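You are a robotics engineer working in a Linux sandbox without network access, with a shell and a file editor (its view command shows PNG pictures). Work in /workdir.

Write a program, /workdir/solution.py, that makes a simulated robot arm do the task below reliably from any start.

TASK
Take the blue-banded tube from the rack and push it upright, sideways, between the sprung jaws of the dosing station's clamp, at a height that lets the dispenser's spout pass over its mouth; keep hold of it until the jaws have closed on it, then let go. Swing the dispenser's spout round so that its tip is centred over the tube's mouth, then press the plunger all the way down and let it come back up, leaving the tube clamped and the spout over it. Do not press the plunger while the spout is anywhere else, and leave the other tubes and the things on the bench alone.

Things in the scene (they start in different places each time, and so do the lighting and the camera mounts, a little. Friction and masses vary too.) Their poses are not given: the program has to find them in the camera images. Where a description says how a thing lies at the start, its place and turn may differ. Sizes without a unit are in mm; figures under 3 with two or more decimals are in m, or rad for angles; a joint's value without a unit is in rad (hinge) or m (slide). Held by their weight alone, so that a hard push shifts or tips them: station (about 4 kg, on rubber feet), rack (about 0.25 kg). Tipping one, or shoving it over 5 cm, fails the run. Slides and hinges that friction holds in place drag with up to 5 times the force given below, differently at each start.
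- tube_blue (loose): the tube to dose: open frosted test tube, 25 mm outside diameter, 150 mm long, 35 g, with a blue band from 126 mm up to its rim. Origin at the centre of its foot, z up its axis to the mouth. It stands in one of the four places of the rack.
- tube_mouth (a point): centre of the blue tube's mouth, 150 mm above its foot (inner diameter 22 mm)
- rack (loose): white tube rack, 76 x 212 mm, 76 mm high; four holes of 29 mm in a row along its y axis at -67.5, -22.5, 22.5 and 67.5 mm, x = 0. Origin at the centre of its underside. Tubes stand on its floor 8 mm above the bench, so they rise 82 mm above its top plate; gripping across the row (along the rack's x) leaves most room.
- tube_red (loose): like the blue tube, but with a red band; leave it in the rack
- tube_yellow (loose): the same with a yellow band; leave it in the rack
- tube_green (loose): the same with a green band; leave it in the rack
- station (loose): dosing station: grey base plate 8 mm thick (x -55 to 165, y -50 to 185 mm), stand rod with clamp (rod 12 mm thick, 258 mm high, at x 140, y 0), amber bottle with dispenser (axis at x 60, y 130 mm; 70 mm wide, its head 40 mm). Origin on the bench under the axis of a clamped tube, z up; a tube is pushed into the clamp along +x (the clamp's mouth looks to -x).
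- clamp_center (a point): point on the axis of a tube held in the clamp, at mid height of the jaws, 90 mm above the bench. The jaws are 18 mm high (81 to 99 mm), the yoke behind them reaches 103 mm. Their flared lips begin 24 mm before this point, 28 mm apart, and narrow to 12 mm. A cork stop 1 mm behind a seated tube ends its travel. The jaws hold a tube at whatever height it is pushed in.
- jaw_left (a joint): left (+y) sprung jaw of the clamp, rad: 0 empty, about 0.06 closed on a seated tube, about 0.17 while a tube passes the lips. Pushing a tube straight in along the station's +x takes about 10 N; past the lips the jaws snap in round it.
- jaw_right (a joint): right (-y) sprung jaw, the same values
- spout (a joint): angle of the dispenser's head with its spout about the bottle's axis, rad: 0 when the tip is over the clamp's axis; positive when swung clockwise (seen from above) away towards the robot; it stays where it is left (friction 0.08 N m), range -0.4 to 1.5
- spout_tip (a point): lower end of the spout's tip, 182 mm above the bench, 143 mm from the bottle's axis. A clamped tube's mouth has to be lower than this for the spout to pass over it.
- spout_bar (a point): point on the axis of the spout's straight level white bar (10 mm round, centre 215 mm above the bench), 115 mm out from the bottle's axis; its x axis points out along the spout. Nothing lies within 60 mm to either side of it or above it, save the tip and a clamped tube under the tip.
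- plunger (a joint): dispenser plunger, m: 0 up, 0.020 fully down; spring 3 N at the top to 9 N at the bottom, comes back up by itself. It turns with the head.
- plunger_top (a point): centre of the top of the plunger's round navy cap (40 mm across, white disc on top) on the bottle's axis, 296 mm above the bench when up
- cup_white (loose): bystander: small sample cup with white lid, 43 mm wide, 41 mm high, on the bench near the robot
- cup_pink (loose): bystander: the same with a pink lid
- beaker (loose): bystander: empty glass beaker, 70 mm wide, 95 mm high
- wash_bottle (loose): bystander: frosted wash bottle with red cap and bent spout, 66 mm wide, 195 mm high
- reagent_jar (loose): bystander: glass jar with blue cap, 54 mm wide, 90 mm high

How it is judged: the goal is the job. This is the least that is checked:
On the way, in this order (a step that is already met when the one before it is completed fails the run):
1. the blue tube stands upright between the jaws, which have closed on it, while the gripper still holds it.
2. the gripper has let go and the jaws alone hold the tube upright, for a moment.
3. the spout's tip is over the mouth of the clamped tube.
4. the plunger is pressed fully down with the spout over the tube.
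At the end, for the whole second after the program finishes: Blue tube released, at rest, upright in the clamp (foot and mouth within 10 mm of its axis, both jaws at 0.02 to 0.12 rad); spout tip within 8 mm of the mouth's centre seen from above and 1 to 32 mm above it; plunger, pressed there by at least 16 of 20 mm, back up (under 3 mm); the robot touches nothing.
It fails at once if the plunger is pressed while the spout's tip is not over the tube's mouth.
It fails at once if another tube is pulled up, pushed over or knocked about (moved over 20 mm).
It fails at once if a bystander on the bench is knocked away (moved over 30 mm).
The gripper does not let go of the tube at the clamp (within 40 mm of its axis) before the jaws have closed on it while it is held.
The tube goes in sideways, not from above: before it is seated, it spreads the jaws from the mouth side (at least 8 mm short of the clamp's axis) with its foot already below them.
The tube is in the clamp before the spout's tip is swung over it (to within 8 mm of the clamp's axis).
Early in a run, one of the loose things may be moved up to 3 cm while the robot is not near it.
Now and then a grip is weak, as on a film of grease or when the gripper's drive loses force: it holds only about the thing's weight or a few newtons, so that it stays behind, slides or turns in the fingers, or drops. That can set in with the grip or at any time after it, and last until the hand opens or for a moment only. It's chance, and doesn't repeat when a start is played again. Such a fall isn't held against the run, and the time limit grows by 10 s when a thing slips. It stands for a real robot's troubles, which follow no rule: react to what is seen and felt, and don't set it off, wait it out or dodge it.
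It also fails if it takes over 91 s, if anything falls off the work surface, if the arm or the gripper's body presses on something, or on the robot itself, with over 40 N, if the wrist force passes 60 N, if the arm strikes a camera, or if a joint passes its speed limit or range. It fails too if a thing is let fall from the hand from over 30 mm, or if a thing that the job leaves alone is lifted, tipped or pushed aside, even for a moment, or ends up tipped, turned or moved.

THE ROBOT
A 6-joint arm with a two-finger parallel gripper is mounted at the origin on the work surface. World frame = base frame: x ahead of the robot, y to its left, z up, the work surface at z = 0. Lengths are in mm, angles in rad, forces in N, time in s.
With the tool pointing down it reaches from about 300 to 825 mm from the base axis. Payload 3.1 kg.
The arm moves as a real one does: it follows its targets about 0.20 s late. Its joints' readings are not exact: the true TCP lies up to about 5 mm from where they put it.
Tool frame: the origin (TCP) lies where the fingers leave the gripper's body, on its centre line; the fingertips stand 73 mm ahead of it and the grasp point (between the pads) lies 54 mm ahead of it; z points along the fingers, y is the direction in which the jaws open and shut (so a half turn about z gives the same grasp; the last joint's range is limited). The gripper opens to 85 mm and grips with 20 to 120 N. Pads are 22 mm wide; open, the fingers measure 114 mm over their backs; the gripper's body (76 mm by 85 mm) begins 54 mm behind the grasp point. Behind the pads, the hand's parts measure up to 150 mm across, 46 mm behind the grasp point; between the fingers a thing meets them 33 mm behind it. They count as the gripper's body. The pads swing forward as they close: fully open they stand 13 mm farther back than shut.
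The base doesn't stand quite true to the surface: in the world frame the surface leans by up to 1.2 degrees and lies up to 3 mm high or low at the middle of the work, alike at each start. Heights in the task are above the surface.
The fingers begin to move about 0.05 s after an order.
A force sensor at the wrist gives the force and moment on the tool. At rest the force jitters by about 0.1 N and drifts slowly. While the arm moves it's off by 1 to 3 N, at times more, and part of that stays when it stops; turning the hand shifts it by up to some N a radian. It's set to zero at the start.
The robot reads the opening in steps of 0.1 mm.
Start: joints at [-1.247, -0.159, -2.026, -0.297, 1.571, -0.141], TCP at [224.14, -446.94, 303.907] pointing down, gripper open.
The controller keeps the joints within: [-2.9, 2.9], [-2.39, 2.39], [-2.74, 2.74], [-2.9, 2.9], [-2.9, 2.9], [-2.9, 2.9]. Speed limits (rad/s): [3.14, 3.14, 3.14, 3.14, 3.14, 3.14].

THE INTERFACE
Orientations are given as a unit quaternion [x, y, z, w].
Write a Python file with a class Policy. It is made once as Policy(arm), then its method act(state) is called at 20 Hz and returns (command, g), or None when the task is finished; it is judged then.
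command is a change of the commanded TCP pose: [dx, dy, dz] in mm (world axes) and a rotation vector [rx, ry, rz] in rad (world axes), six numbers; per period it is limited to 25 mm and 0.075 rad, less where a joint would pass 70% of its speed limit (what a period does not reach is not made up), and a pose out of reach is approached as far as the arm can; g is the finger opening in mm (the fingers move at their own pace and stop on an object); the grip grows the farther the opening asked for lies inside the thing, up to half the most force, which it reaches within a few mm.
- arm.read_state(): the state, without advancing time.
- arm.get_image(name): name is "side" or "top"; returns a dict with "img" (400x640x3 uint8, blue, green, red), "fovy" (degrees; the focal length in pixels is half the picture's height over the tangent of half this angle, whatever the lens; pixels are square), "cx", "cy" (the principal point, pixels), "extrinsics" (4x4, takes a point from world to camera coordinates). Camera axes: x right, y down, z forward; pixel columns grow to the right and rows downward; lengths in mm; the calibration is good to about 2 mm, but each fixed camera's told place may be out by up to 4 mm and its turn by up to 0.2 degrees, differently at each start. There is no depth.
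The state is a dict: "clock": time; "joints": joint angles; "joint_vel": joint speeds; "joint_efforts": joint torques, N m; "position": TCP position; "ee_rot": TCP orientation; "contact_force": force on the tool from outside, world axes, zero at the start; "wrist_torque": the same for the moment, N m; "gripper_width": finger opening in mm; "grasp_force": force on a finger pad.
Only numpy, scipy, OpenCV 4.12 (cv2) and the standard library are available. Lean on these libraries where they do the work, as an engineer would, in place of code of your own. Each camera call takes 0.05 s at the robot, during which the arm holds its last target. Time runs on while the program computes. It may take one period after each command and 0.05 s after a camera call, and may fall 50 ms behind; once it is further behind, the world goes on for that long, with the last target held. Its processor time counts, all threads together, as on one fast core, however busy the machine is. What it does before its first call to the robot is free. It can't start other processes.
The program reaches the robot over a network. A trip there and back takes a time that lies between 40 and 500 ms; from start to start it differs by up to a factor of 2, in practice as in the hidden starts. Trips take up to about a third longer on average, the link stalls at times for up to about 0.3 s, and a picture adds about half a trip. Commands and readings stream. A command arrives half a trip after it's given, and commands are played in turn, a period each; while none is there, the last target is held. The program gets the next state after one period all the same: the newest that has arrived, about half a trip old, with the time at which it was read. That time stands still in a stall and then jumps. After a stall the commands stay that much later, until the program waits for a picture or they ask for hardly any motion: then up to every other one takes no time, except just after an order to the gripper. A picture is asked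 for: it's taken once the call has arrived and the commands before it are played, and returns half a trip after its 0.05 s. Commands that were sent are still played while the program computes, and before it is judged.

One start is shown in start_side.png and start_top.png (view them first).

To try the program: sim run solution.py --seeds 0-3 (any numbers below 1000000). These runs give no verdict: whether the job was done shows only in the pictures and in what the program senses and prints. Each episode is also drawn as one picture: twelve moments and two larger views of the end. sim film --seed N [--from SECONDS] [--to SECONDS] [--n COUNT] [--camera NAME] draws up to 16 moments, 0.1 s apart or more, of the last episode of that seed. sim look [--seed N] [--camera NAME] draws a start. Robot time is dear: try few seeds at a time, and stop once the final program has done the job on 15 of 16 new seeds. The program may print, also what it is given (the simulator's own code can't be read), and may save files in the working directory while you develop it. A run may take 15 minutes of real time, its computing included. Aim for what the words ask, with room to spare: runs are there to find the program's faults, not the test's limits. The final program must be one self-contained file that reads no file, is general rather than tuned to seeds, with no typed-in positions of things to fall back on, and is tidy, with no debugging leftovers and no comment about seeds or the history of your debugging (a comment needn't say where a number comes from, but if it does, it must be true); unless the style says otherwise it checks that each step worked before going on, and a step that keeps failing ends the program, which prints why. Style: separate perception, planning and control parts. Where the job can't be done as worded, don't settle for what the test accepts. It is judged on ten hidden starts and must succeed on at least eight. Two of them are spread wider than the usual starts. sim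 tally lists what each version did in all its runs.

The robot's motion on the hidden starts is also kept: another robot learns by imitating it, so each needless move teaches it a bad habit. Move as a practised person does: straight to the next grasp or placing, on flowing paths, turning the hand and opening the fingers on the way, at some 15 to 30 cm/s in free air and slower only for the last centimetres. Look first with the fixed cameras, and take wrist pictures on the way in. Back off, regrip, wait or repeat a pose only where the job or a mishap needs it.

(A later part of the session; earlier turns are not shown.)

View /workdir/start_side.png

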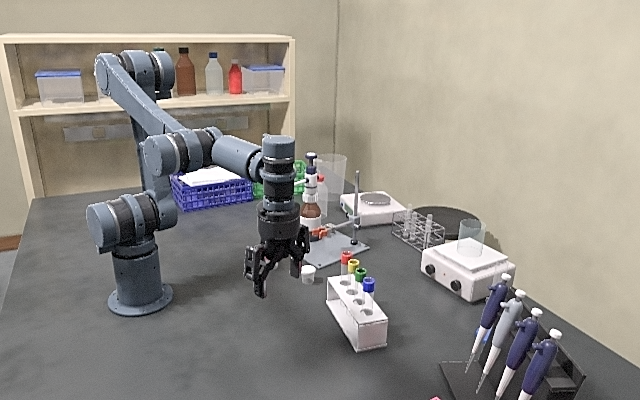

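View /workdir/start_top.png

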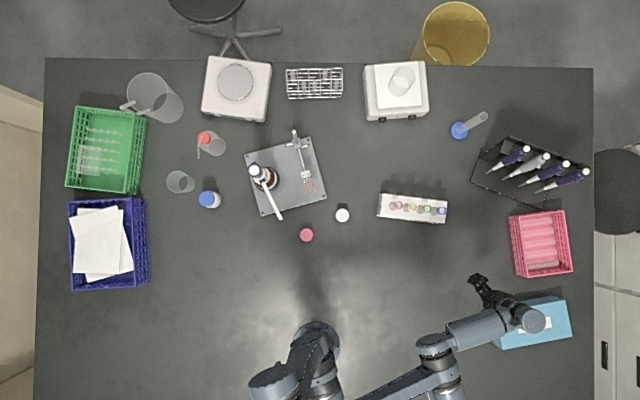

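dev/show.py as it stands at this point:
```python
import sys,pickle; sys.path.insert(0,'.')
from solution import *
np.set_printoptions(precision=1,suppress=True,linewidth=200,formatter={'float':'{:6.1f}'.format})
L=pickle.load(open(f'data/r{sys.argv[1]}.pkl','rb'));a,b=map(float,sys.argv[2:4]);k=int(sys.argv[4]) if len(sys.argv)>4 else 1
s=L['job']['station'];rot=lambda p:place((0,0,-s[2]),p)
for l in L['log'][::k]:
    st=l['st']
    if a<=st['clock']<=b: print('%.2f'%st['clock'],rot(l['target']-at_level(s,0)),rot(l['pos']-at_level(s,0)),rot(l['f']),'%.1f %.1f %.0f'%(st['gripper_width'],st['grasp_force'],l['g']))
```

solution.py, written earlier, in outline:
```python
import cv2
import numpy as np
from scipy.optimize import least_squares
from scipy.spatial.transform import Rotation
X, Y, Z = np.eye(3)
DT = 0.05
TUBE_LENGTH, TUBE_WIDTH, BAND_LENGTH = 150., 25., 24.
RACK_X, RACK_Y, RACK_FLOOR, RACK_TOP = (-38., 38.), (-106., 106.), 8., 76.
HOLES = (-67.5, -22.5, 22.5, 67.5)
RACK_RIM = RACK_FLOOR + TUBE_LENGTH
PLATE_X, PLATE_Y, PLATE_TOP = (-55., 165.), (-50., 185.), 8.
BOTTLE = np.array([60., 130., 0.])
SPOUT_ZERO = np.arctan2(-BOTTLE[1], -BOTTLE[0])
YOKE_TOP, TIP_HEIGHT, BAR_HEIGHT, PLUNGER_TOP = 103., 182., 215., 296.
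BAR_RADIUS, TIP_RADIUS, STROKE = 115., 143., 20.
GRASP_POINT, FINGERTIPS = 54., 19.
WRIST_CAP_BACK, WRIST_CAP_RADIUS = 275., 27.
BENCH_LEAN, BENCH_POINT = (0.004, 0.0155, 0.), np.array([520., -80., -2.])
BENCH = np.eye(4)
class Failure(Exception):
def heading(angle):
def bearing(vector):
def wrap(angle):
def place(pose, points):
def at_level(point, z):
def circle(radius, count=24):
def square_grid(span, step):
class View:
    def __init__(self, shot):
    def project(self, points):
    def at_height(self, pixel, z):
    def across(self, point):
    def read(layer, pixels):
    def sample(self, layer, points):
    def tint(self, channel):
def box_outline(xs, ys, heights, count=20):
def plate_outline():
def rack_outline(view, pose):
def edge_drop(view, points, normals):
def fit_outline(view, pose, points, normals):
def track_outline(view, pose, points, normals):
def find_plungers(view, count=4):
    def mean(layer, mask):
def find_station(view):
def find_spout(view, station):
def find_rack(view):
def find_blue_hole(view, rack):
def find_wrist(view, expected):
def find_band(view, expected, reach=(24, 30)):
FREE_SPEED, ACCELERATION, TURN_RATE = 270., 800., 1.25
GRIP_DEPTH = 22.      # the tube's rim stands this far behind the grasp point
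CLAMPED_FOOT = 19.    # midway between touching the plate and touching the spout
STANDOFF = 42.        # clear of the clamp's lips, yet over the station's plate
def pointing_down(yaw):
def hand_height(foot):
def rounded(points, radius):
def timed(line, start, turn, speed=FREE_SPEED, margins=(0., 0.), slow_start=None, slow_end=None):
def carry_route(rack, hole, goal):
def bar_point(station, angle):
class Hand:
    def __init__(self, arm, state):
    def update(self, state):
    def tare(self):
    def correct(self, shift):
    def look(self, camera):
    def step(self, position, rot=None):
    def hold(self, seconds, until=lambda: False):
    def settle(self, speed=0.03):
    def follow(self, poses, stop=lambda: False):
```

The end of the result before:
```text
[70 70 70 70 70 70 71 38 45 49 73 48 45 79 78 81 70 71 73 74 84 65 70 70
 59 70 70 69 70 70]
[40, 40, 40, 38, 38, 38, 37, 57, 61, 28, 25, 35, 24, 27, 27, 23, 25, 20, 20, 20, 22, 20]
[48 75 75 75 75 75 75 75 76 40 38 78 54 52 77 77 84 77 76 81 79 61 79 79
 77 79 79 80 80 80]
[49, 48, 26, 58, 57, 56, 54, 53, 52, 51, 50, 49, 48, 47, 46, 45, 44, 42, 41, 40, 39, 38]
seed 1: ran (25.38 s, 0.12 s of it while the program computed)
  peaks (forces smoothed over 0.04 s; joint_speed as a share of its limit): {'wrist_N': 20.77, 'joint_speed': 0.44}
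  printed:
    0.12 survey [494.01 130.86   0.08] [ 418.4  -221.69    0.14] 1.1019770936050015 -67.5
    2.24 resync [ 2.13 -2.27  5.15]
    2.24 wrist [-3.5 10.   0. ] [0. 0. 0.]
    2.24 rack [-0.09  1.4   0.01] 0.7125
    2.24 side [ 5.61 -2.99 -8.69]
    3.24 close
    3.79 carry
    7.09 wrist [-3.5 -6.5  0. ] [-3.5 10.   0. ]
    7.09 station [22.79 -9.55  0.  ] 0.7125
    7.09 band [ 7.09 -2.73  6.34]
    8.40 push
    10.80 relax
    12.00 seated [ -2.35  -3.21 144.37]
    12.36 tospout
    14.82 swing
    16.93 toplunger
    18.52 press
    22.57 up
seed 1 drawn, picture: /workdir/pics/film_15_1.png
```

View /workdir/pics/film_15_1.png

```bash
cd /workdir; python3 dev/show.py 1 2.9 4.6; echo; python3 dev/show.py 1 8 12.6; echo;  python3 dev/show.py 1 14.3 16.5 2; echo; python3 dev/show.py 1 18.3 23 2
cat > dev/pics.py <<'E'
import sys,pickle; sys.path.insert(0,'.')
from solution import *
rows=[]
for s in sys.argv[1:]:
  L=pickle.load(open(f'data/r{s}.pkl','rb'));r=[]
  for p in L['pics'][1:]:
    v=View(p['shot']);K=4
    c=v.project(p['pos']+(120 if p['cam']=='top' else 0)*Z).astype(int)
    if p is L['pics'][-2]: c=v.project(place(L['job']['station'],[0,0,180])).astype(int)
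    o=c-[40,45]
    im=cv2.resize(cv2.getRectSubPix(p['shot']['img'],(81,91),tuple(map(float,c))),None,fx=K,fy=K,interpolation=cv2.INTER_CUBIC)
    def dr(P,c=(0,0,255)):
        for u in v.project(P): cv2.circle(im,tuple(np.round((u-o+.5)*K-.5).astype(int)),1,c,-1)
    q=p['pos']-p['shift']
    if p['cam']=='top': dr(q+p['rot'].apply(circle(27)-275*Z))
    else: dr(q+p['rot'].apply([[x,y,19] for x in(-11,11) for y in (-p['width']/2,p['width']/2)]),(0,255,255))
    cv2.putText(im,'%s %.1f'%(s,p['t']),(3,14),0,.5,(0,255,255))
    r.append(im)
  rows+=r
N=int(__import__('os').environ.get('N',4))
while len(rows)%N: rows.append(rows[0]*0)
cv2.imwrite('a.png',np.vstack([np.hstack(rows[i:i+N]) for i in range(0,len(rows),N)]))
E
python3 dev/pics.py 1
```

View /workdir/a.png

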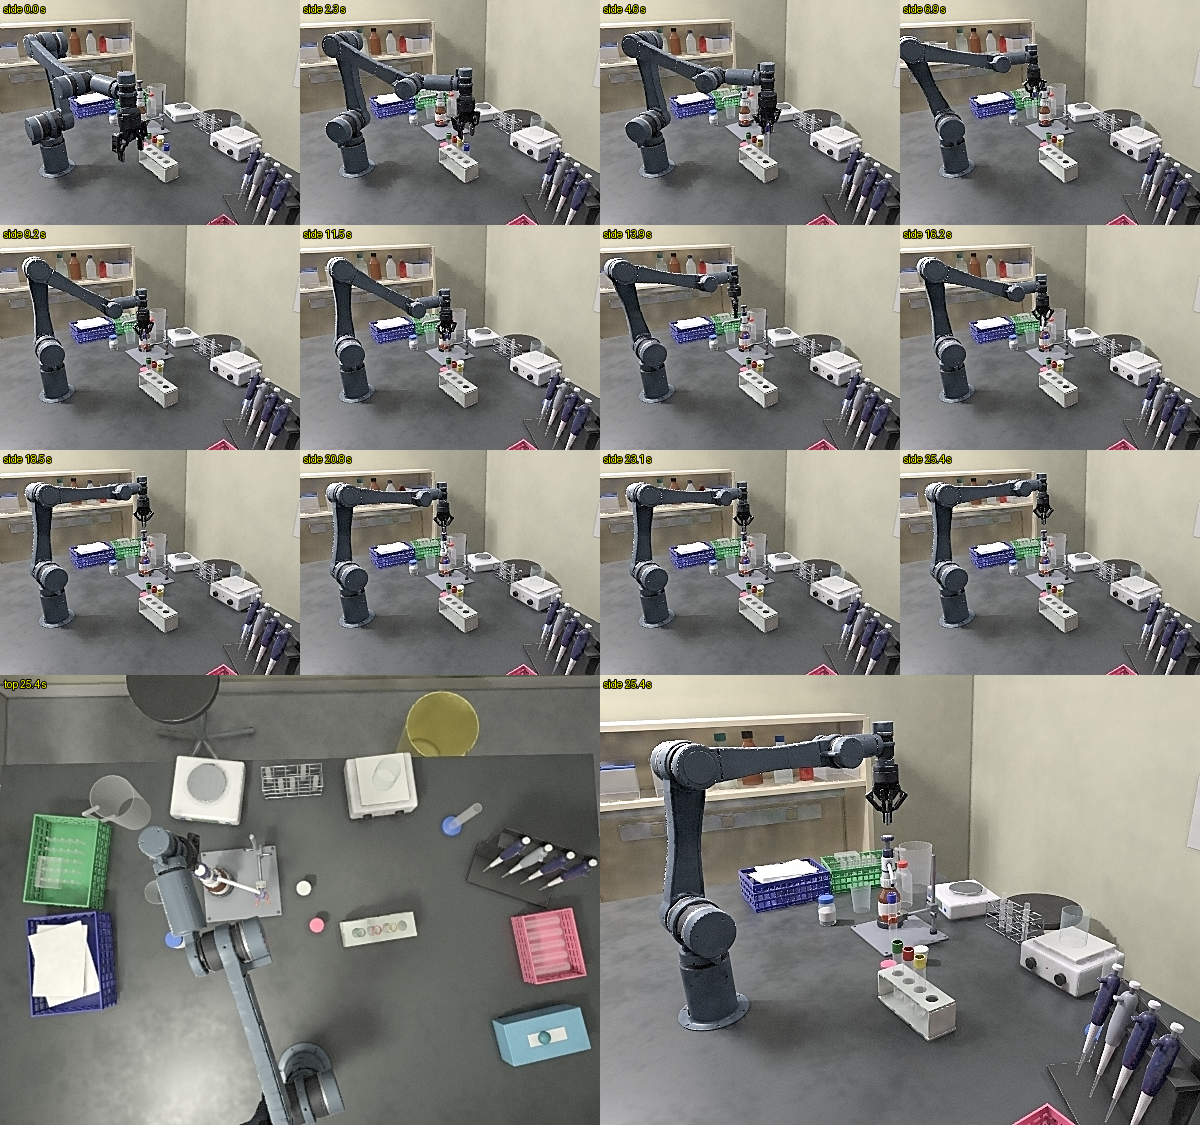

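```text
2.95 [-121.2 -401.4  136.0] [-119.7 -403.2  160.5] [  -0.8   -0.4    0.1] 50.0 0.0 50
2.99 [-121.2 -401.4  136.0] [-119.8 -403.2  155.4] [  -0.5   -0.3   -0.4] 50.0 0.0 50
3.04 [-121.2 -401.4  136.0] [-119.9 -403.2  149.9] [  -0.2   -0.7   -0.7] 50.0 0.0 50
3.09 [-121.2 -401.4  136.0] [-120.0 -403.0  145.6] [  -0.2   -0.2   -1.0] 50.0 0.0 50
3.14 [-121.2 -401.4  136.0] [-120.2 -402.8  142.4] [  -0.1   -0.2   -0.3] 50.0 0.0 50
3.19 [-121.2 -401.4  136.0] [-120.4 -402.7  140.3] [   0.1   -0.3   -0.6] 50.0 0.0 50
3.24 [-121.2 -401.4  136.0] [-120.5 -402.6  139.0] [  -0.0   -0.0   -0.4] 50.0 0.0 10
3.30 [-121.2 -401.4  136.0] [-120.7 -402.5  138.1] [  -0.1   -0.2   -0.1] 50.0 0.0 10
3.35 [-121.2 -401.4  136.0] [-120.8 -402.5  137.6] [  -0.3   -0.4   -0.0] 50.0 0.0 10
3.39 [-121.2 -401.4  136.0] [-120.9 -402.4  137.3] [  -0.1   -0.2    0.0] 47.6 0.0 10
3.44 [-121.2 -401.4  136.0] [-121.0 -402.4  137.0] [  -0.0   -0.2    0.2] 40.4 0.0 10
3.49 [-121.2 -401.4  136.0] [-121.0 -402.3  136.8] [  -0.0   -0.2   -0.1] 33.0 0.0 10
3.54 [-121.2 -401.4  136.0] [-121.1 -402.3  136.7] [  -0.2   -0.5   -0.2] 25.5 0.3 10
3.60 [-121.2 -401.4  136.0] [-121.1 -402.4  136.8] [  -0.0   -0.4    0.5] 23.7 58.7 10
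3.64 [-121.2 -401.4  136.0] [-121.1 -402.5  136.8] [   0.0   -0.2    0.0] 23.7 58.7 10
3.70 [-121.2 -401.4  136.0] [-121.1 -402.5  136.8] [  -0.0   -0.2    1.0] 23.7 58.7 10
3.75 [-121.2 -401.4  136.0] [-121.1 -402.5  136.8] [   0.0   -0.2    0.8] 23.7 58.7 10
3.79 [-121.2 -401.4  137.0] [-121.1 -402.5  136.8] [  -0.1   -0.2    0.9] 23.7 58.8 10
3.85 [-121.2 -401.4  139.9] [-121.1 -402.5  136.8] [   0.0   -0.2    1.3] 23.7 58.8 10
3.90 [-121.2 -401.4  144.6] [-121.2 -402.4  136.8] [  -0.2   -0.3    2.9] 23.7 58.9 10
3.95 [-121.2 -401.4  150.3] [-121.2 -402.4  136.8] [  -0.1   -0.4    2.8] 23.7 58.9 10
3.98 [-121.2 -401.4  158.0] [-121.2 -402.4  136.8] [  -0.1   -0.2    2.8] 23.7 58.9 10
4.05 [-121.2 -401.4  167.7] [-121.2 -402.4  136.8] [  -0.0   -0.4    3.1] 23.7 58.9 10
4.09 [-121.2 -401.4  179.3] [-121.6 -401.8  136.8] [   1.2   -1.2    4.1] 23.7 58.9 10
4.14 [-121.2 -401.4  192.5] [-123.1 -400.5  136.9] [   1.4   -0.8   -0.7] 23.7 58.9 10
4.19 [-121.2 -401.4  205.9] [-124.5 -399.9  139.1] [  -0.4   -0.3   -2.6] 23.7 58.8 10
4.25 [-121.2 -401.4  219.2] [-124.4 -400.3  146.4] [  -0.1   -0.9   -1.4] 23.7 58.7 10
4.29 [-121.2 -401.4  232.6] [-124.2 -400.5  153.0] [   0.4   -0.2   -0.8] 23.7 58.7 10
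4.34 [-121.2 -401.4  246.0] [-124.0 -400.8  162.2] [   0.2   -0.5   -0.7] 23.7 58.7 10
4.40 [-121.2 -401.4  259.3] [-123.7 -401.2  174.7] [  -0.2    0.2    0.0] 23.7 58.7 10
4.45 [-121.2 -401.4  272.7] [-123.4 -401.7  186.6] [  -0.3   -0.2   -0.2] 23.7 58.7 10
4.49 [-121.2 -401.4  285.9] [-123.2 -402.0  196.9] [  -0.1    0.6   -0.1] 23.7 58.7 10
4.54 [-121.2 -401.3  297.7] [-123.1 -402.3  209.7] [   0.7   -0.3    0.2] 23.7 58.7 10
4.59 [-120.9 -399.5  307.3] [-122.9 -402.6  222.6] [   0.1   -0.8    0.0] 23.7 58.7 10

8.04 [ -32.0   -0.0  147.0] [ -40.2    0.0  174.5] [  -1.2    0.2   -0.5] 23.7 58.8 10
8.09 [ -32.0   -0.0  147.0] [ -39.7   -0.4  166.9] [  -1.6   -0.1   -0.0] 23.7 58.8 10
8.15 [ -32.0   -0.0  147.0] [ -38.6   -0.8  159.5] [  -2.9   -2.0    0.1] 23.7 59.0 10
8.19 [ -32.0   -0.0  147.0] [ -37.2   -1.1  155.7] [  -2.4   -0.8   -0.5] 23.7 59.0 10
8.24 [ -32.0   -0.0  147.0] [ -35.3   -1.8  152.9] [  -1.6   -1.1    0.3] 23.7 59.0 10
8.29 [ -32.0   -0.0  147.0] [ -34.2   -3.2  150.5] [  -1.7   -1.1    0.7] 23.7 58.9 10
8.35 [ -32.0   -0.0  147.0] [ -33.2   -5.3  148.7] [  -1.5   -2.0    0.2] 23.7 58.9 10
8.40 [ -30.8    0.0  147.0] [ -32.8   -4.9  147.9] [   0.7    0.0    0.1] 23.7 58.9 10
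8.45 [ -29.5    0.0  147.0] [ -32.7   -4.0  147.4] [   0.2    0.2    0.0] 23.7 58.9 10
8.49 [ -28.2    0.0  147.0] [ -32.5   -4.2  147.1] [   0.1   -0.0   -0.1] 23.7 58.9 10
8.55 [ -27.0   -0.0  147.0] [ -32.4   -4.6  146.8] [   0.2   -0.9    0.2] 23.7 58.9 10
8.59 [ -25.8   -0.0  147.0] [ -32.4   -4.1  146.5] [   0.1    0.2    0.3] 23.7 58.9 10
8.65 [ -24.5   -0.1  147.0] [ -32.5   -4.0  145.4] [  -0.3   -0.8   -0.3] 23.7 58.9 10
8.69 [ -23.3   -0.1  147.0] [ -32.1   -3.4  144.9] [  -0.7   -0.4   -0.7] 23.7 59.0 10
8.74 [ -22.0   -0.1  147.0] [ -31.1   -3.0  145.0] [  -0.6   -0.8   -0.7] 23.7 59.0 10
8.79 [ -20.7   -0.1  147.0] [ -29.8   -2.6  145.4] [  -0.6   -0.7   -0.6] 23.7 59.0 10
8.84 [ -19.5   -0.2  147.0] [ -28.4   -2.2  145.7] [  -1.0   -1.1   -0.3] 23.7 59.0 10
8.88 [ -18.2   -0.2  147.0] [ -27.3   -1.9  145.9] [  -1.5   -1.1   -0.5] 23.7 59.0 10
8.93 [ -17.0   -0.3  147.0] [ -26.0   -1.6  146.2] [  -2.0   -0.9   -0.8] 23.7 59.0 10
9.00 [ -15.7   -0.3  147.0] [ -24.2   -1.4  146.3] [  -3.1   -1.3   -0.4] 23.7 59.0 10
9.04 [ -14.5   -0.4  147.0] [ -23.2   -1.2  146.3] [  -3.5   -1.4   -0.6] 23.7 59.1 10
9.10 [ -13.2   -0.4  147.0] [ -21.7   -1.2  146.4] [  -2.6   -1.7   -0.7] 23.7 59.0 10
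9.13 [ -12.0   -0.5  147.0] [ -20.7   -1.3  146.6] [  -2.2   -1.6   -0.4] 23.7 59.0 10
9.20 [ -10.7   -0.6  147.0] [ -18.7   -1.3  147.0] [  -1.0   -1.7   -0.3] 23.7 59.0 10
9.24 [  -9.5   -0.6  147.0] [ -17.5   -1.3  147.2] [  -0.7   -1.9   -0.4] 23.7 59.0 10
9.29 [  -8.2   -0.7  147.0] [ -16.0   -1.3  147.5] [  -0.4   -1.7   -0.5] 23.7 59.0 10
9.34 [  -7.0   -0.8  147.0] [ -14.6   -1.3  147.7] [  -0.2   -2.4   -0.5] 23.7 59.0 10
9.39 [  -5.7   -0.9  147.0] [ -13.3   -1.4  147.8] [   0.2   -2.4   -0.7] 23.7 59.0 10
9.44 [  -5.5   -1.0  147.0] [ -11.9   -1.3  148.0] [   0.6   -2.8   -0.2] 23.7 59.0 10
9.50 [  -5.2   -1.1  147.0] [ -10.3   -1.2  148.1] [   1.2   -2.5   -0.6] 23.7 59.0 10
9.55 [  -5.0   -1.2  147.0] [  -9.0   -1.2  148.2] [   1.8   -2.4   -0.3] 23.7 59.0 10
9.60 [  -4.7   -1.3  147.0] [  -7.7   -1.2  148.3] [   1.8   -2.4   -0.2] 23.7 59.0 10
9.65 [  -4.5   -1.4  147.0] [  -6.7   -1.2  148.3] [   2.0   -2.9   -0.1] 23.7 59.0 10
9.69 [  -4.2   -1.6  147.0] [  -6.4   -1.3  148.0] [  -0.8   -3.3    1.4] 23.7 59.1 10
9.74 [  -4.0   -1.7  147.0] [  -6.3   -1.3  147.3] [  -1.6   -3.4    1.3] 23.7 59.1 10
9.79 [  -3.8   -1.8  147.0] [  -6.1   -1.2  147.0] [  -3.3   -3.6    1.6] 23.7 59.2 10
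9.84 [  -3.5   -2.0  147.0] [  -6.0   -1.2  146.6] [  -4.2   -3.6    1.5] 23.7 59.3 10
9.89 [  -3.3   -2.1  147.0] [  -5.9   -1.2  146.4] [  -4.8   -3.6    1.3] 23.7 59.4 10
9.94 [  -3.0   -2.3  147.0] [  -5.7   -1.2  146.2] [  -5.3   -3.4    1.2] 23.7 59.4 10
9.99 [  -2.8   -2.4  147.0] [  -5.6   -1.2  146.0] [  -5.7   -3.5    1.0] 23.7 59.4 10
10.05 [  -2.5   -2.5  147.0] [  -5.4   -1.2  145.9] [  -5.8   -3.4    1.3] 23.7 59.4 10
10.09 [  -2.3   -2.7  147.0] [  -5.3   -1.2  145.8] [  -6.0   -3.5    1.1] 23.7 59.4 10
10.15 [  -2.0   -2.8  147.0] [  -5.1   -1.2  145.7] [  -6.4   -3.6    1.3] 23.7 59.5 10
10.19 [  -1.8   -3.0  147.0] [  -5.0   -1.2  145.6] [  -6.6   -3.5    1.2] 23.7 59.5 10
10.25 [  -1.5   -3.1  147.0] [  -4.8   -1.2  145.5] [  -6.9   -3.7    1.1] 23.7 59.5 10
10.29 [  -1.3   -3.3  147.0] [  -4.7   -1.2  145.4] [  -7.0   -3.8    1.1] 23.7 59.5 10
10.35 [  -1.0   -3.4  147.0] [  -4.5   -1.2  145.3] [  -7.5   -3.9    1.1] 23.7 59.6 10
10.39 [  -0.8   -3.6  147.0] [  -4.3   -1.2  145.2] [  -7.6   -3.8    1.0] 23.7 59.6 10
10.44 [  -0.5   -3.7  147.0] [  -4.2   -1.3  145.1] [  -7.6   -3.7    1.0] 23.7 59.6 10
10.49 [  -0.3   -3.9  147.0] [  -4.0   -1.3  145.0] [  -7.8   -3.9    0.8] 23.7 59.6 10
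10.55 [  -0.0   -4.0  147.0] [  -3.8   -1.5  144.9] [  -7.9   -3.8    0.6] 23.7 59.6 10
10.59 [   0.2   -4.2  147.0] [  -3.6   -1.7  144.8] [  -7.9   -3.8    0.5] 23.7 59.6 10
10.64 [   0.5   -4.3  147.0] [  -3.4   -1.9  144.8] [  -7.9   -4.2    0.3] 23.7 59.6 10
10.70 [   0.8   -4.5  147.0] [  -3.2   -2.1  144.7] [  -8.1   -4.2    0.5] 23.7 59.6 10
10.74 [   1.0   -4.7  147.0] [  -3.0   -2.2  144.6] [  -8.4   -4.0    0.5] 23.7 59.6 10
10.80 [   0.8   -4.8  147.0] [  -2.8   -2.3  144.6] [  -9.6   -3.5    1.0] 23.7 59.8 10
10.85 [   0.6   -4.9  147.0] [  -2.6   -2.4  144.5] [ -10.7   -3.1    2.0] 23.7 60.0 10
10.89 [   0.4   -5.0  147.0] [  -2.5   -2.4  144.5] [ -11.6   -3.0    2.6] 23.7 60.2 10
10.94 [   0.2   -5.1  147.0] [  -2.4   -2.5  144.4] [ -12.6   -2.8    3.4] 23.7 60.4 10
10.99 [   0.1   -5.2  147.0] [  -2.3   -2.5  144.4] [ -13.2   -2.7    3.7] 23.7 60.5 10
11.04 [  -0.1   -5.3  147.0] [  -2.3   -2.6  144.4] [ -13.4   -2.4    3.7] 23.7 60.5 10
11.09 [  -0.3   -5.4  147.0] [  -2.2   -2.6  144.4] [ -13.4   -2.5    3.6] 23.7 60.5 10
11.14 [  -0.5   -5.5  147.0] [  -2.2   -2.6  144.4] [ -13.4   -2.3    3.6] 23.7 60.5 10
11.20 [  -0.7   -5.5  147.0] [  -2.2   -2.7  144.4] [ -13.4   -2.2    3.6] 23.7 60.5 10
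11.24 [  -0.9   -5.6  147.0] [  -2.2   -2.7  144.3] [ -13.6   -2.0    3.5] 23.7 60.5 10
11.30 [  -1.1   -5.7  147.0] [  -2.2   -2.7  144.3] [ -13.7   -1.9    3.5] 23.7 60.6 10
11.35 [  -1.3   -5.8  147.0] [  -2.2   -2.8  144.3] [ -13.6   -1.8    3.5] 23.7 60.6 10
11.40 [  -1.4   -5.8  147.0] [  -2.2   -2.8  144.3] [ -13.7   -1.7    3.6] 23.7 60.6 10
11.44 [  -1.6   -5.9  147.0] [  -2.2   -2.8  144.3] [ -13.8   -1.7    3.6] 23.7 60.6 10
11.49 [  -1.8   -6.0  147.0] [  -2.2   -2.9  144.3] [ -13.9   -1.5    3.6] 23.7 60.6 10
11.54 [  -2.0   -6.0  147.0] [  -2.2   -2.9  144.3] [ -14.0   -1.4    3.7] 23.7 60.6 10
11.59 [  -2.2   -6.1  147.0] [  -2.2   -2.9  144.3] [ -14.1   -1.3    3.7] 23.7 60.6 10
11.63 [  -2.4   -6.1  147.0] [  -2.2   -2.9  144.3] [ -13.9   -1.3    3.5] 23.7 60.6 10
11.69 [  -2.6   -6.2  147.0] [  -2.2   -3.0  144.3] [ -14.0   -1.2    3.3] 23.7 60.6 10
11.74 [  -2.7   -6.2  147.0] [  -2.2   -3.0  144.3] [ -13.9   -1.1    3.4] 23.7 60.6 10
11.79 [  -2.9   -6.3  147.0] [  -2.2   -3.1  144.3] [ -14.0   -0.9    3.4] 23.7 60.6 10
11.84 [  -3.1   -6.3  147.0] [  -2.2   -3.1  144.3] [ -14.1   -0.9    3.5] 23.7 60.7 10
11.90 [  -3.3   -6.4  147.0] [  -2.2   -3.1  144.3] [ -13.3   -0.6    2.2] 23.7 60.6 10
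11.95 [  -3.5   -6.4  147.0] [  -2.2   -3.1  144.4] [ -12.6   -0.7    0.7] 23.7 60.5 10
12.00 [  -3.5   -6.4  147.0] [  -2.7   -4.0  144.4] [  -8.7   -2.7   -1.0] 23.7 60.4 42
12.21 [  -3.5   -6.4  147.0] [  -2.8   -4.2  144.4] [  -8.2   -2.9   -1.0] 23.7 60.0 42
12.25 [  -3.5   -6.4  147.0] [  -2.9   -4.3  144.4] [  -7.9   -3.1   -1.3] 23.7 59.9 42
12.31 [  -3.5   -6.4  147.0] [  -2.4   -3.7  144.9] [   1.3    0.8   -1.8] 27.2 0.2 42
12.36 [  -3.5   -6.4  148.0] [  -2.1   -3.0  146.1] [   1.2    1.4    0.5] 34.4 0.0 42
12.41 [  -3.5   -6.4  150.9] [  -2.3   -2.4  146.3] [   1.0    1.2   -0.3] 41.2 0.0 42
12.47 [  -3.5   -6.4  155.8] [  -2.5   -1.9  147.0] [   1.4    1.5    0.5] 42.0 0.0 42
12.52 [  -3.5   -6.4  162.6] [  -3.0   -1.6  147.0] [   1.2    1.5    0.2] 42.0 0.0 42
12.56 [  -3.5   -6.4  171.4] [  -3.2   -1.4  147.3] [   1.4    1.4   -0.4] 42.0 0.0 42

14.31 [ -54.9  125.8  222.0] [ -52.1  119.2  252.0] [   4.9    5.9    0.3] 42.0 0.0 42
14.41 [ -54.9  125.8  222.0] [ -53.7  123.2  241.3] [   4.7    7.3    0.4] 42.0 0.0 42
14.51 [ -54.9  125.8  222.0] [ -54.6  124.6  231.3] [   4.6    7.3   -1.0] 42.0 0.0 12
14.62 [ -54.9  125.8  222.0] [ -54.8  125.0  225.9] [   4.9    6.9   -0.2] 42.0 0.0 12
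14.71 [ -54.9  125.8  222.0] [ -54.8  125.2  224.1] [   4.9    6.7   -0.0] 32.5 0.0 12
14.82 [ -54.9  124.8  222.0] [ -54.7  124.4  223.1] [   3.9    6.3   -0.1] 16.2 0.4 12
14.91 [ -54.3  117.3  222.0] [ -53.9  122.3  222.7] [   5.0    6.4    0.2] 12.0 0.0 12
15.02 [ -51.9  103.5  222.0] [ -54.1  122.5  222.4] [   4.8    6.4    0.3] 12.0 0.0 12
15.11 [ -48.0   90.5  222.0] [ -54.9  122.5  221.1] [   4.8    6.3    0.6] 12.0 0.1 12
15.22 [ -43.3   79.4  222.0] [ -55.3  118.6  219.1] [   1.6   10.0    0.7] 12.0 1.4 12
15.31 [ -37.7   69.4  222.0] [ -53.2  109.2  218.9] [   0.9   10.1   -0.1] 12.0 1.4 12
15.41 [ -31.4   60.2  222.0] [ -49.7   97.8  218.6] [   1.4    9.6    0.9] 12.0 1.4 12
15.51 [ -23.9   51.4  222.0] [ -45.9   86.6  218.7] [   1.8   10.8   -0.4] 12.0 1.4 12
15.61 [ -15.0   42.8  222.0] [ -41.9   76.4  218.1] [   3.0   11.4    1.7] 12.0 1.4 12
15.71 [  -3.9   34.4  222.0] [ -36.7   67.7  218.1] [   1.2   10.6    2.3] 12.0 1.4 12
15.81 [   4.6   29.2  222.0] [ -31.7   61.0  217.9] [   0.5   10.7    1.7] 12.0 1.4 12
15.92 [   8.4   27.2  222.0] [ -24.0   52.8  217.4] [  -0.5    9.9    1.6] 12.0 1.5 12
16.02 [  11.8   25.6  222.0] [ -14.9   44.8  217.1] [  -1.8    9.4    1.6] 12.0 1.5 12
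16.10 [  12.7   25.2  222.0] [  -7.5   39.1  217.0] [  -2.3    8.7    1.1] 12.0 1.4 12
16.21 [  12.7   25.2  222.0] [  -0.5   34.2  217.0] [  -1.9    9.6    1.3] 12.0 1.4 12
16.32 [  12.7   25.2  222.0] [   4.3   31.4  217.0] [  -1.2    9.7    1.7] 12.0 1.4 12
16.41 [  12.7   25.2  222.0] [   7.1   29.8  217.3] [  -1.2   10.0   -2.1] 12.0 1.3 12

18.38 [  60.0  130.0  323.0] [  57.4  120.6  331.5] [   2.1    9.3   -0.3] 0.0 0.0 0
18.48 [  60.0  130.0  323.0] [  59.6  125.0  328.0] [   1.7    9.9    0.2] 0.0 0.0 0
18.57 [  60.0  130.0  320.0] [  60.5  127.4  326.9] [  -0.2   -0.3   -0.0] 0.0 0.0 0
18.68 [  60.0  130.0  317.0] [  60.8  128.7  326.4] [  -0.1   -0.3    0.2] 0.0 0.0 0
18.77 [  60.0  130.0  314.0] [  61.2  129.2  326.2] [  -0.3   -0.1    0.6] 0.0 0.0 0
18.87 [  60.0  130.0  311.0] [  60.8  129.4  323.4] [  -0.2   -0.1    0.7] 0.0 0.0 0
18.98 [  60.0  130.0  308.0] [  60.4  129.5  319.0] [  -0.3    0.2    0.1] 0.0 0.0 0
19.07 [  60.0  130.0  305.0] [  60.2  129.5  315.9] [  -0.3   -0.3    0.0] 0.0 0.0 0
19.18 [  60.0  130.0  302.0] [  60.1  129.5  312.6] [  -0.5   -0.3    0.2] 0.0 0.0 0
19.28 [  60.0  130.0  301.5] [  60.2  129.5  310.4] [  -2.0   -0.8    3.6] 0.0 1.6 0
19.38 [  60.0  130.0  301.0] [  60.2  129.5  307.2] [  -1.6   -0.6    4.2] 0.0 2.1 0
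19.48 [  60.0  130.0  300.5] [  60.2  129.5  304.9] [  -1.9   -0.6    4.8] 0.0 2.4 0
19.57 [  60.0  130.0  300.0] [  60.2  129.5  303.4] [  -1.7   -0.4    5.4] 0.0 2.6 0
19.68 [  60.0  130.0  299.5] [  60.2  129.5  302.5] [  -2.4   -0.6    5.7] 0.0 2.8 0
19.77 [  60.0  130.0  299.0] [  60.2  129.5  302.0] [  -2.2   -0.8    5.8] 0.0 2.8 0
19.88 [  60.0  130.0  298.5] [  60.2  129.5  301.5] [  -2.3   -0.7    5.9] 0.0 2.9 0
19.98 [  60.0  130.0  298.0] [  60.2  129.5  301.0] [  -2.6   -0.7    6.1] 0.0 3.0 0
20.08 [  60.0  130.0  297.5] [  60.2  129.5  300.5] [  -2.8   -0.7    6.3] 0.0 3.1 0
20.18 [  60.0  130.0  297.0] [  60.2  129.5  300.1] [  -2.8   -0.6    6.5] 0.0 3.1 0
20.28 [  60.0  130.0  296.5] [  60.2  129.5  299.6] [  -3.0   -0.7    6.5] 0.0 3.2 0
20.37 [  60.0  130.0  296.0] [  60.2  129.5  299.2] [  -2.9   -0.8    6.7] 0.0 3.3 0
20.48 [  60.0  130.0  295.5] [  60.2  129.5  298.7] [  -3.0   -0.8    6.7] 0.0 3.3 0
20.58 [  60.0  130.0  295.0] [  60.2  129.5  298.2] [  -3.2   -1.0    7.0] 0.0 3.4 0
20.68 [  60.0  130.0  294.5] [  60.2  129.5  297.8] [  -3.3   -1.0    7.3] 0.0 3.5 0
20.78 [  60.0  130.0  294.0] [  60.2  129.6  297.3] [  -3.4   -1.1    7.4] 0.0 3.5 0
20.88 [  60.0  130.0  293.5] [  60.2  129.5  296.9] [  -3.7   -1.2    7.3] 0.0 3.6 0
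20.98 [  60.0  130.0  293.0] [  60.3  129.5  296.4] [  -3.6   -1.0    7.6] 0.0 3.7 0
21.07 [  60.0  130.0  292.5] [  60.3  129.6  296.0] [  -3.8   -1.1    7.7] 0.0 3.7 0
21.18 [  60.0  130.0  292.0] [  60.3  129.6  295.5] [  -3.8   -1.0    7.6] 0.0 3.8 0
21.27 [  60.0  130.0  291.5] [  60.3  129.6  295.1] [  -3.8   -1.0    7.9] 0.0 3.9 0
21.38 [  60.0  130.0  291.0] [  60.3  129.6  294.6] [  -4.1   -1.2    8.1] 0.0 3.9 0
21.48 [  60.0  130.0  290.5] [  60.3  129.6  294.2] [  -4.1   -1.0    8.3] 0.0 4.0 0
21.57 [  60.0  130.0  290.0] [  60.3  129.6  293.7] [  -4.4   -1.2    8.4] 0.0 4.1 0
21.68 [  60.0  130.0  289.5] [  60.3  129.6  293.2] [  -4.3   -1.2    8.7] 0.0 4.1 0
21.77 [  60.0  130.0  289.0] [  60.3  129.6  292.8] [  -4.4   -1.2    8.7] 0.0 4.2 0
21.88 [  60.0  130.0  288.5] [  60.3  129.6  292.3] [  -4.7   -1.2    8.9] 0.0 4.3 0
21.98 [  60.0  130.0  288.0] [  60.3  129.6  291.8] [  -5.1   -1.3    9.5] 0.0 4.8 0
22.07 [  60.0  130.0  287.5] [  60.4  129.6  291.8] [  -5.8   -1.5   10.6] 0.0 5.2 0
22.18 [  60.0  130.0  287.0] [  60.5  129.6  291.8] [  -7.2   -1.7   12.4] 0.0 6.1 0
22.27 [  60.0  130.0  286.8] [  60.5  129.6  291.7] [  -8.1   -2.1   13.8] 0.0 6.7 0
22.38 [  60.0  130.0  286.8] [  60.6  129.7  291.7] [  -9.6   -2.4   15.3] 0.0 7.5 0
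22.48 [  60.0  130.0  286.8] [  60.7  129.7  291.7] [ -10.3   -2.4   16.6] 0.0 8.1 0
22.57 [  60.0  130.0  287.7] [  60.7  129.7  291.6] [ -10.9   -2.4   17.3] 0.0 8.5 0
22.68 [  60.0  130.0  294.6] [  60.8  129.7  291.6] [ -11.2   -2.6   17.6] 0.0 8.6 0
22.77 [  60.0  130.0  304.1] [  60.8  129.7  291.6] [ -11.1   -2.6   17.6] 0.0 8.6 0
22.87 [  60.0  130.0  313.5] [  60.8  129.7  291.6] [ -11.2   -2.6   17.6] 0.0 8.6 0
22.98 [  60.0  130.0  323.0] [  60.0  129.5  292.0] [  -0.5    0.1    8.0] 0.0 4.3 0
```

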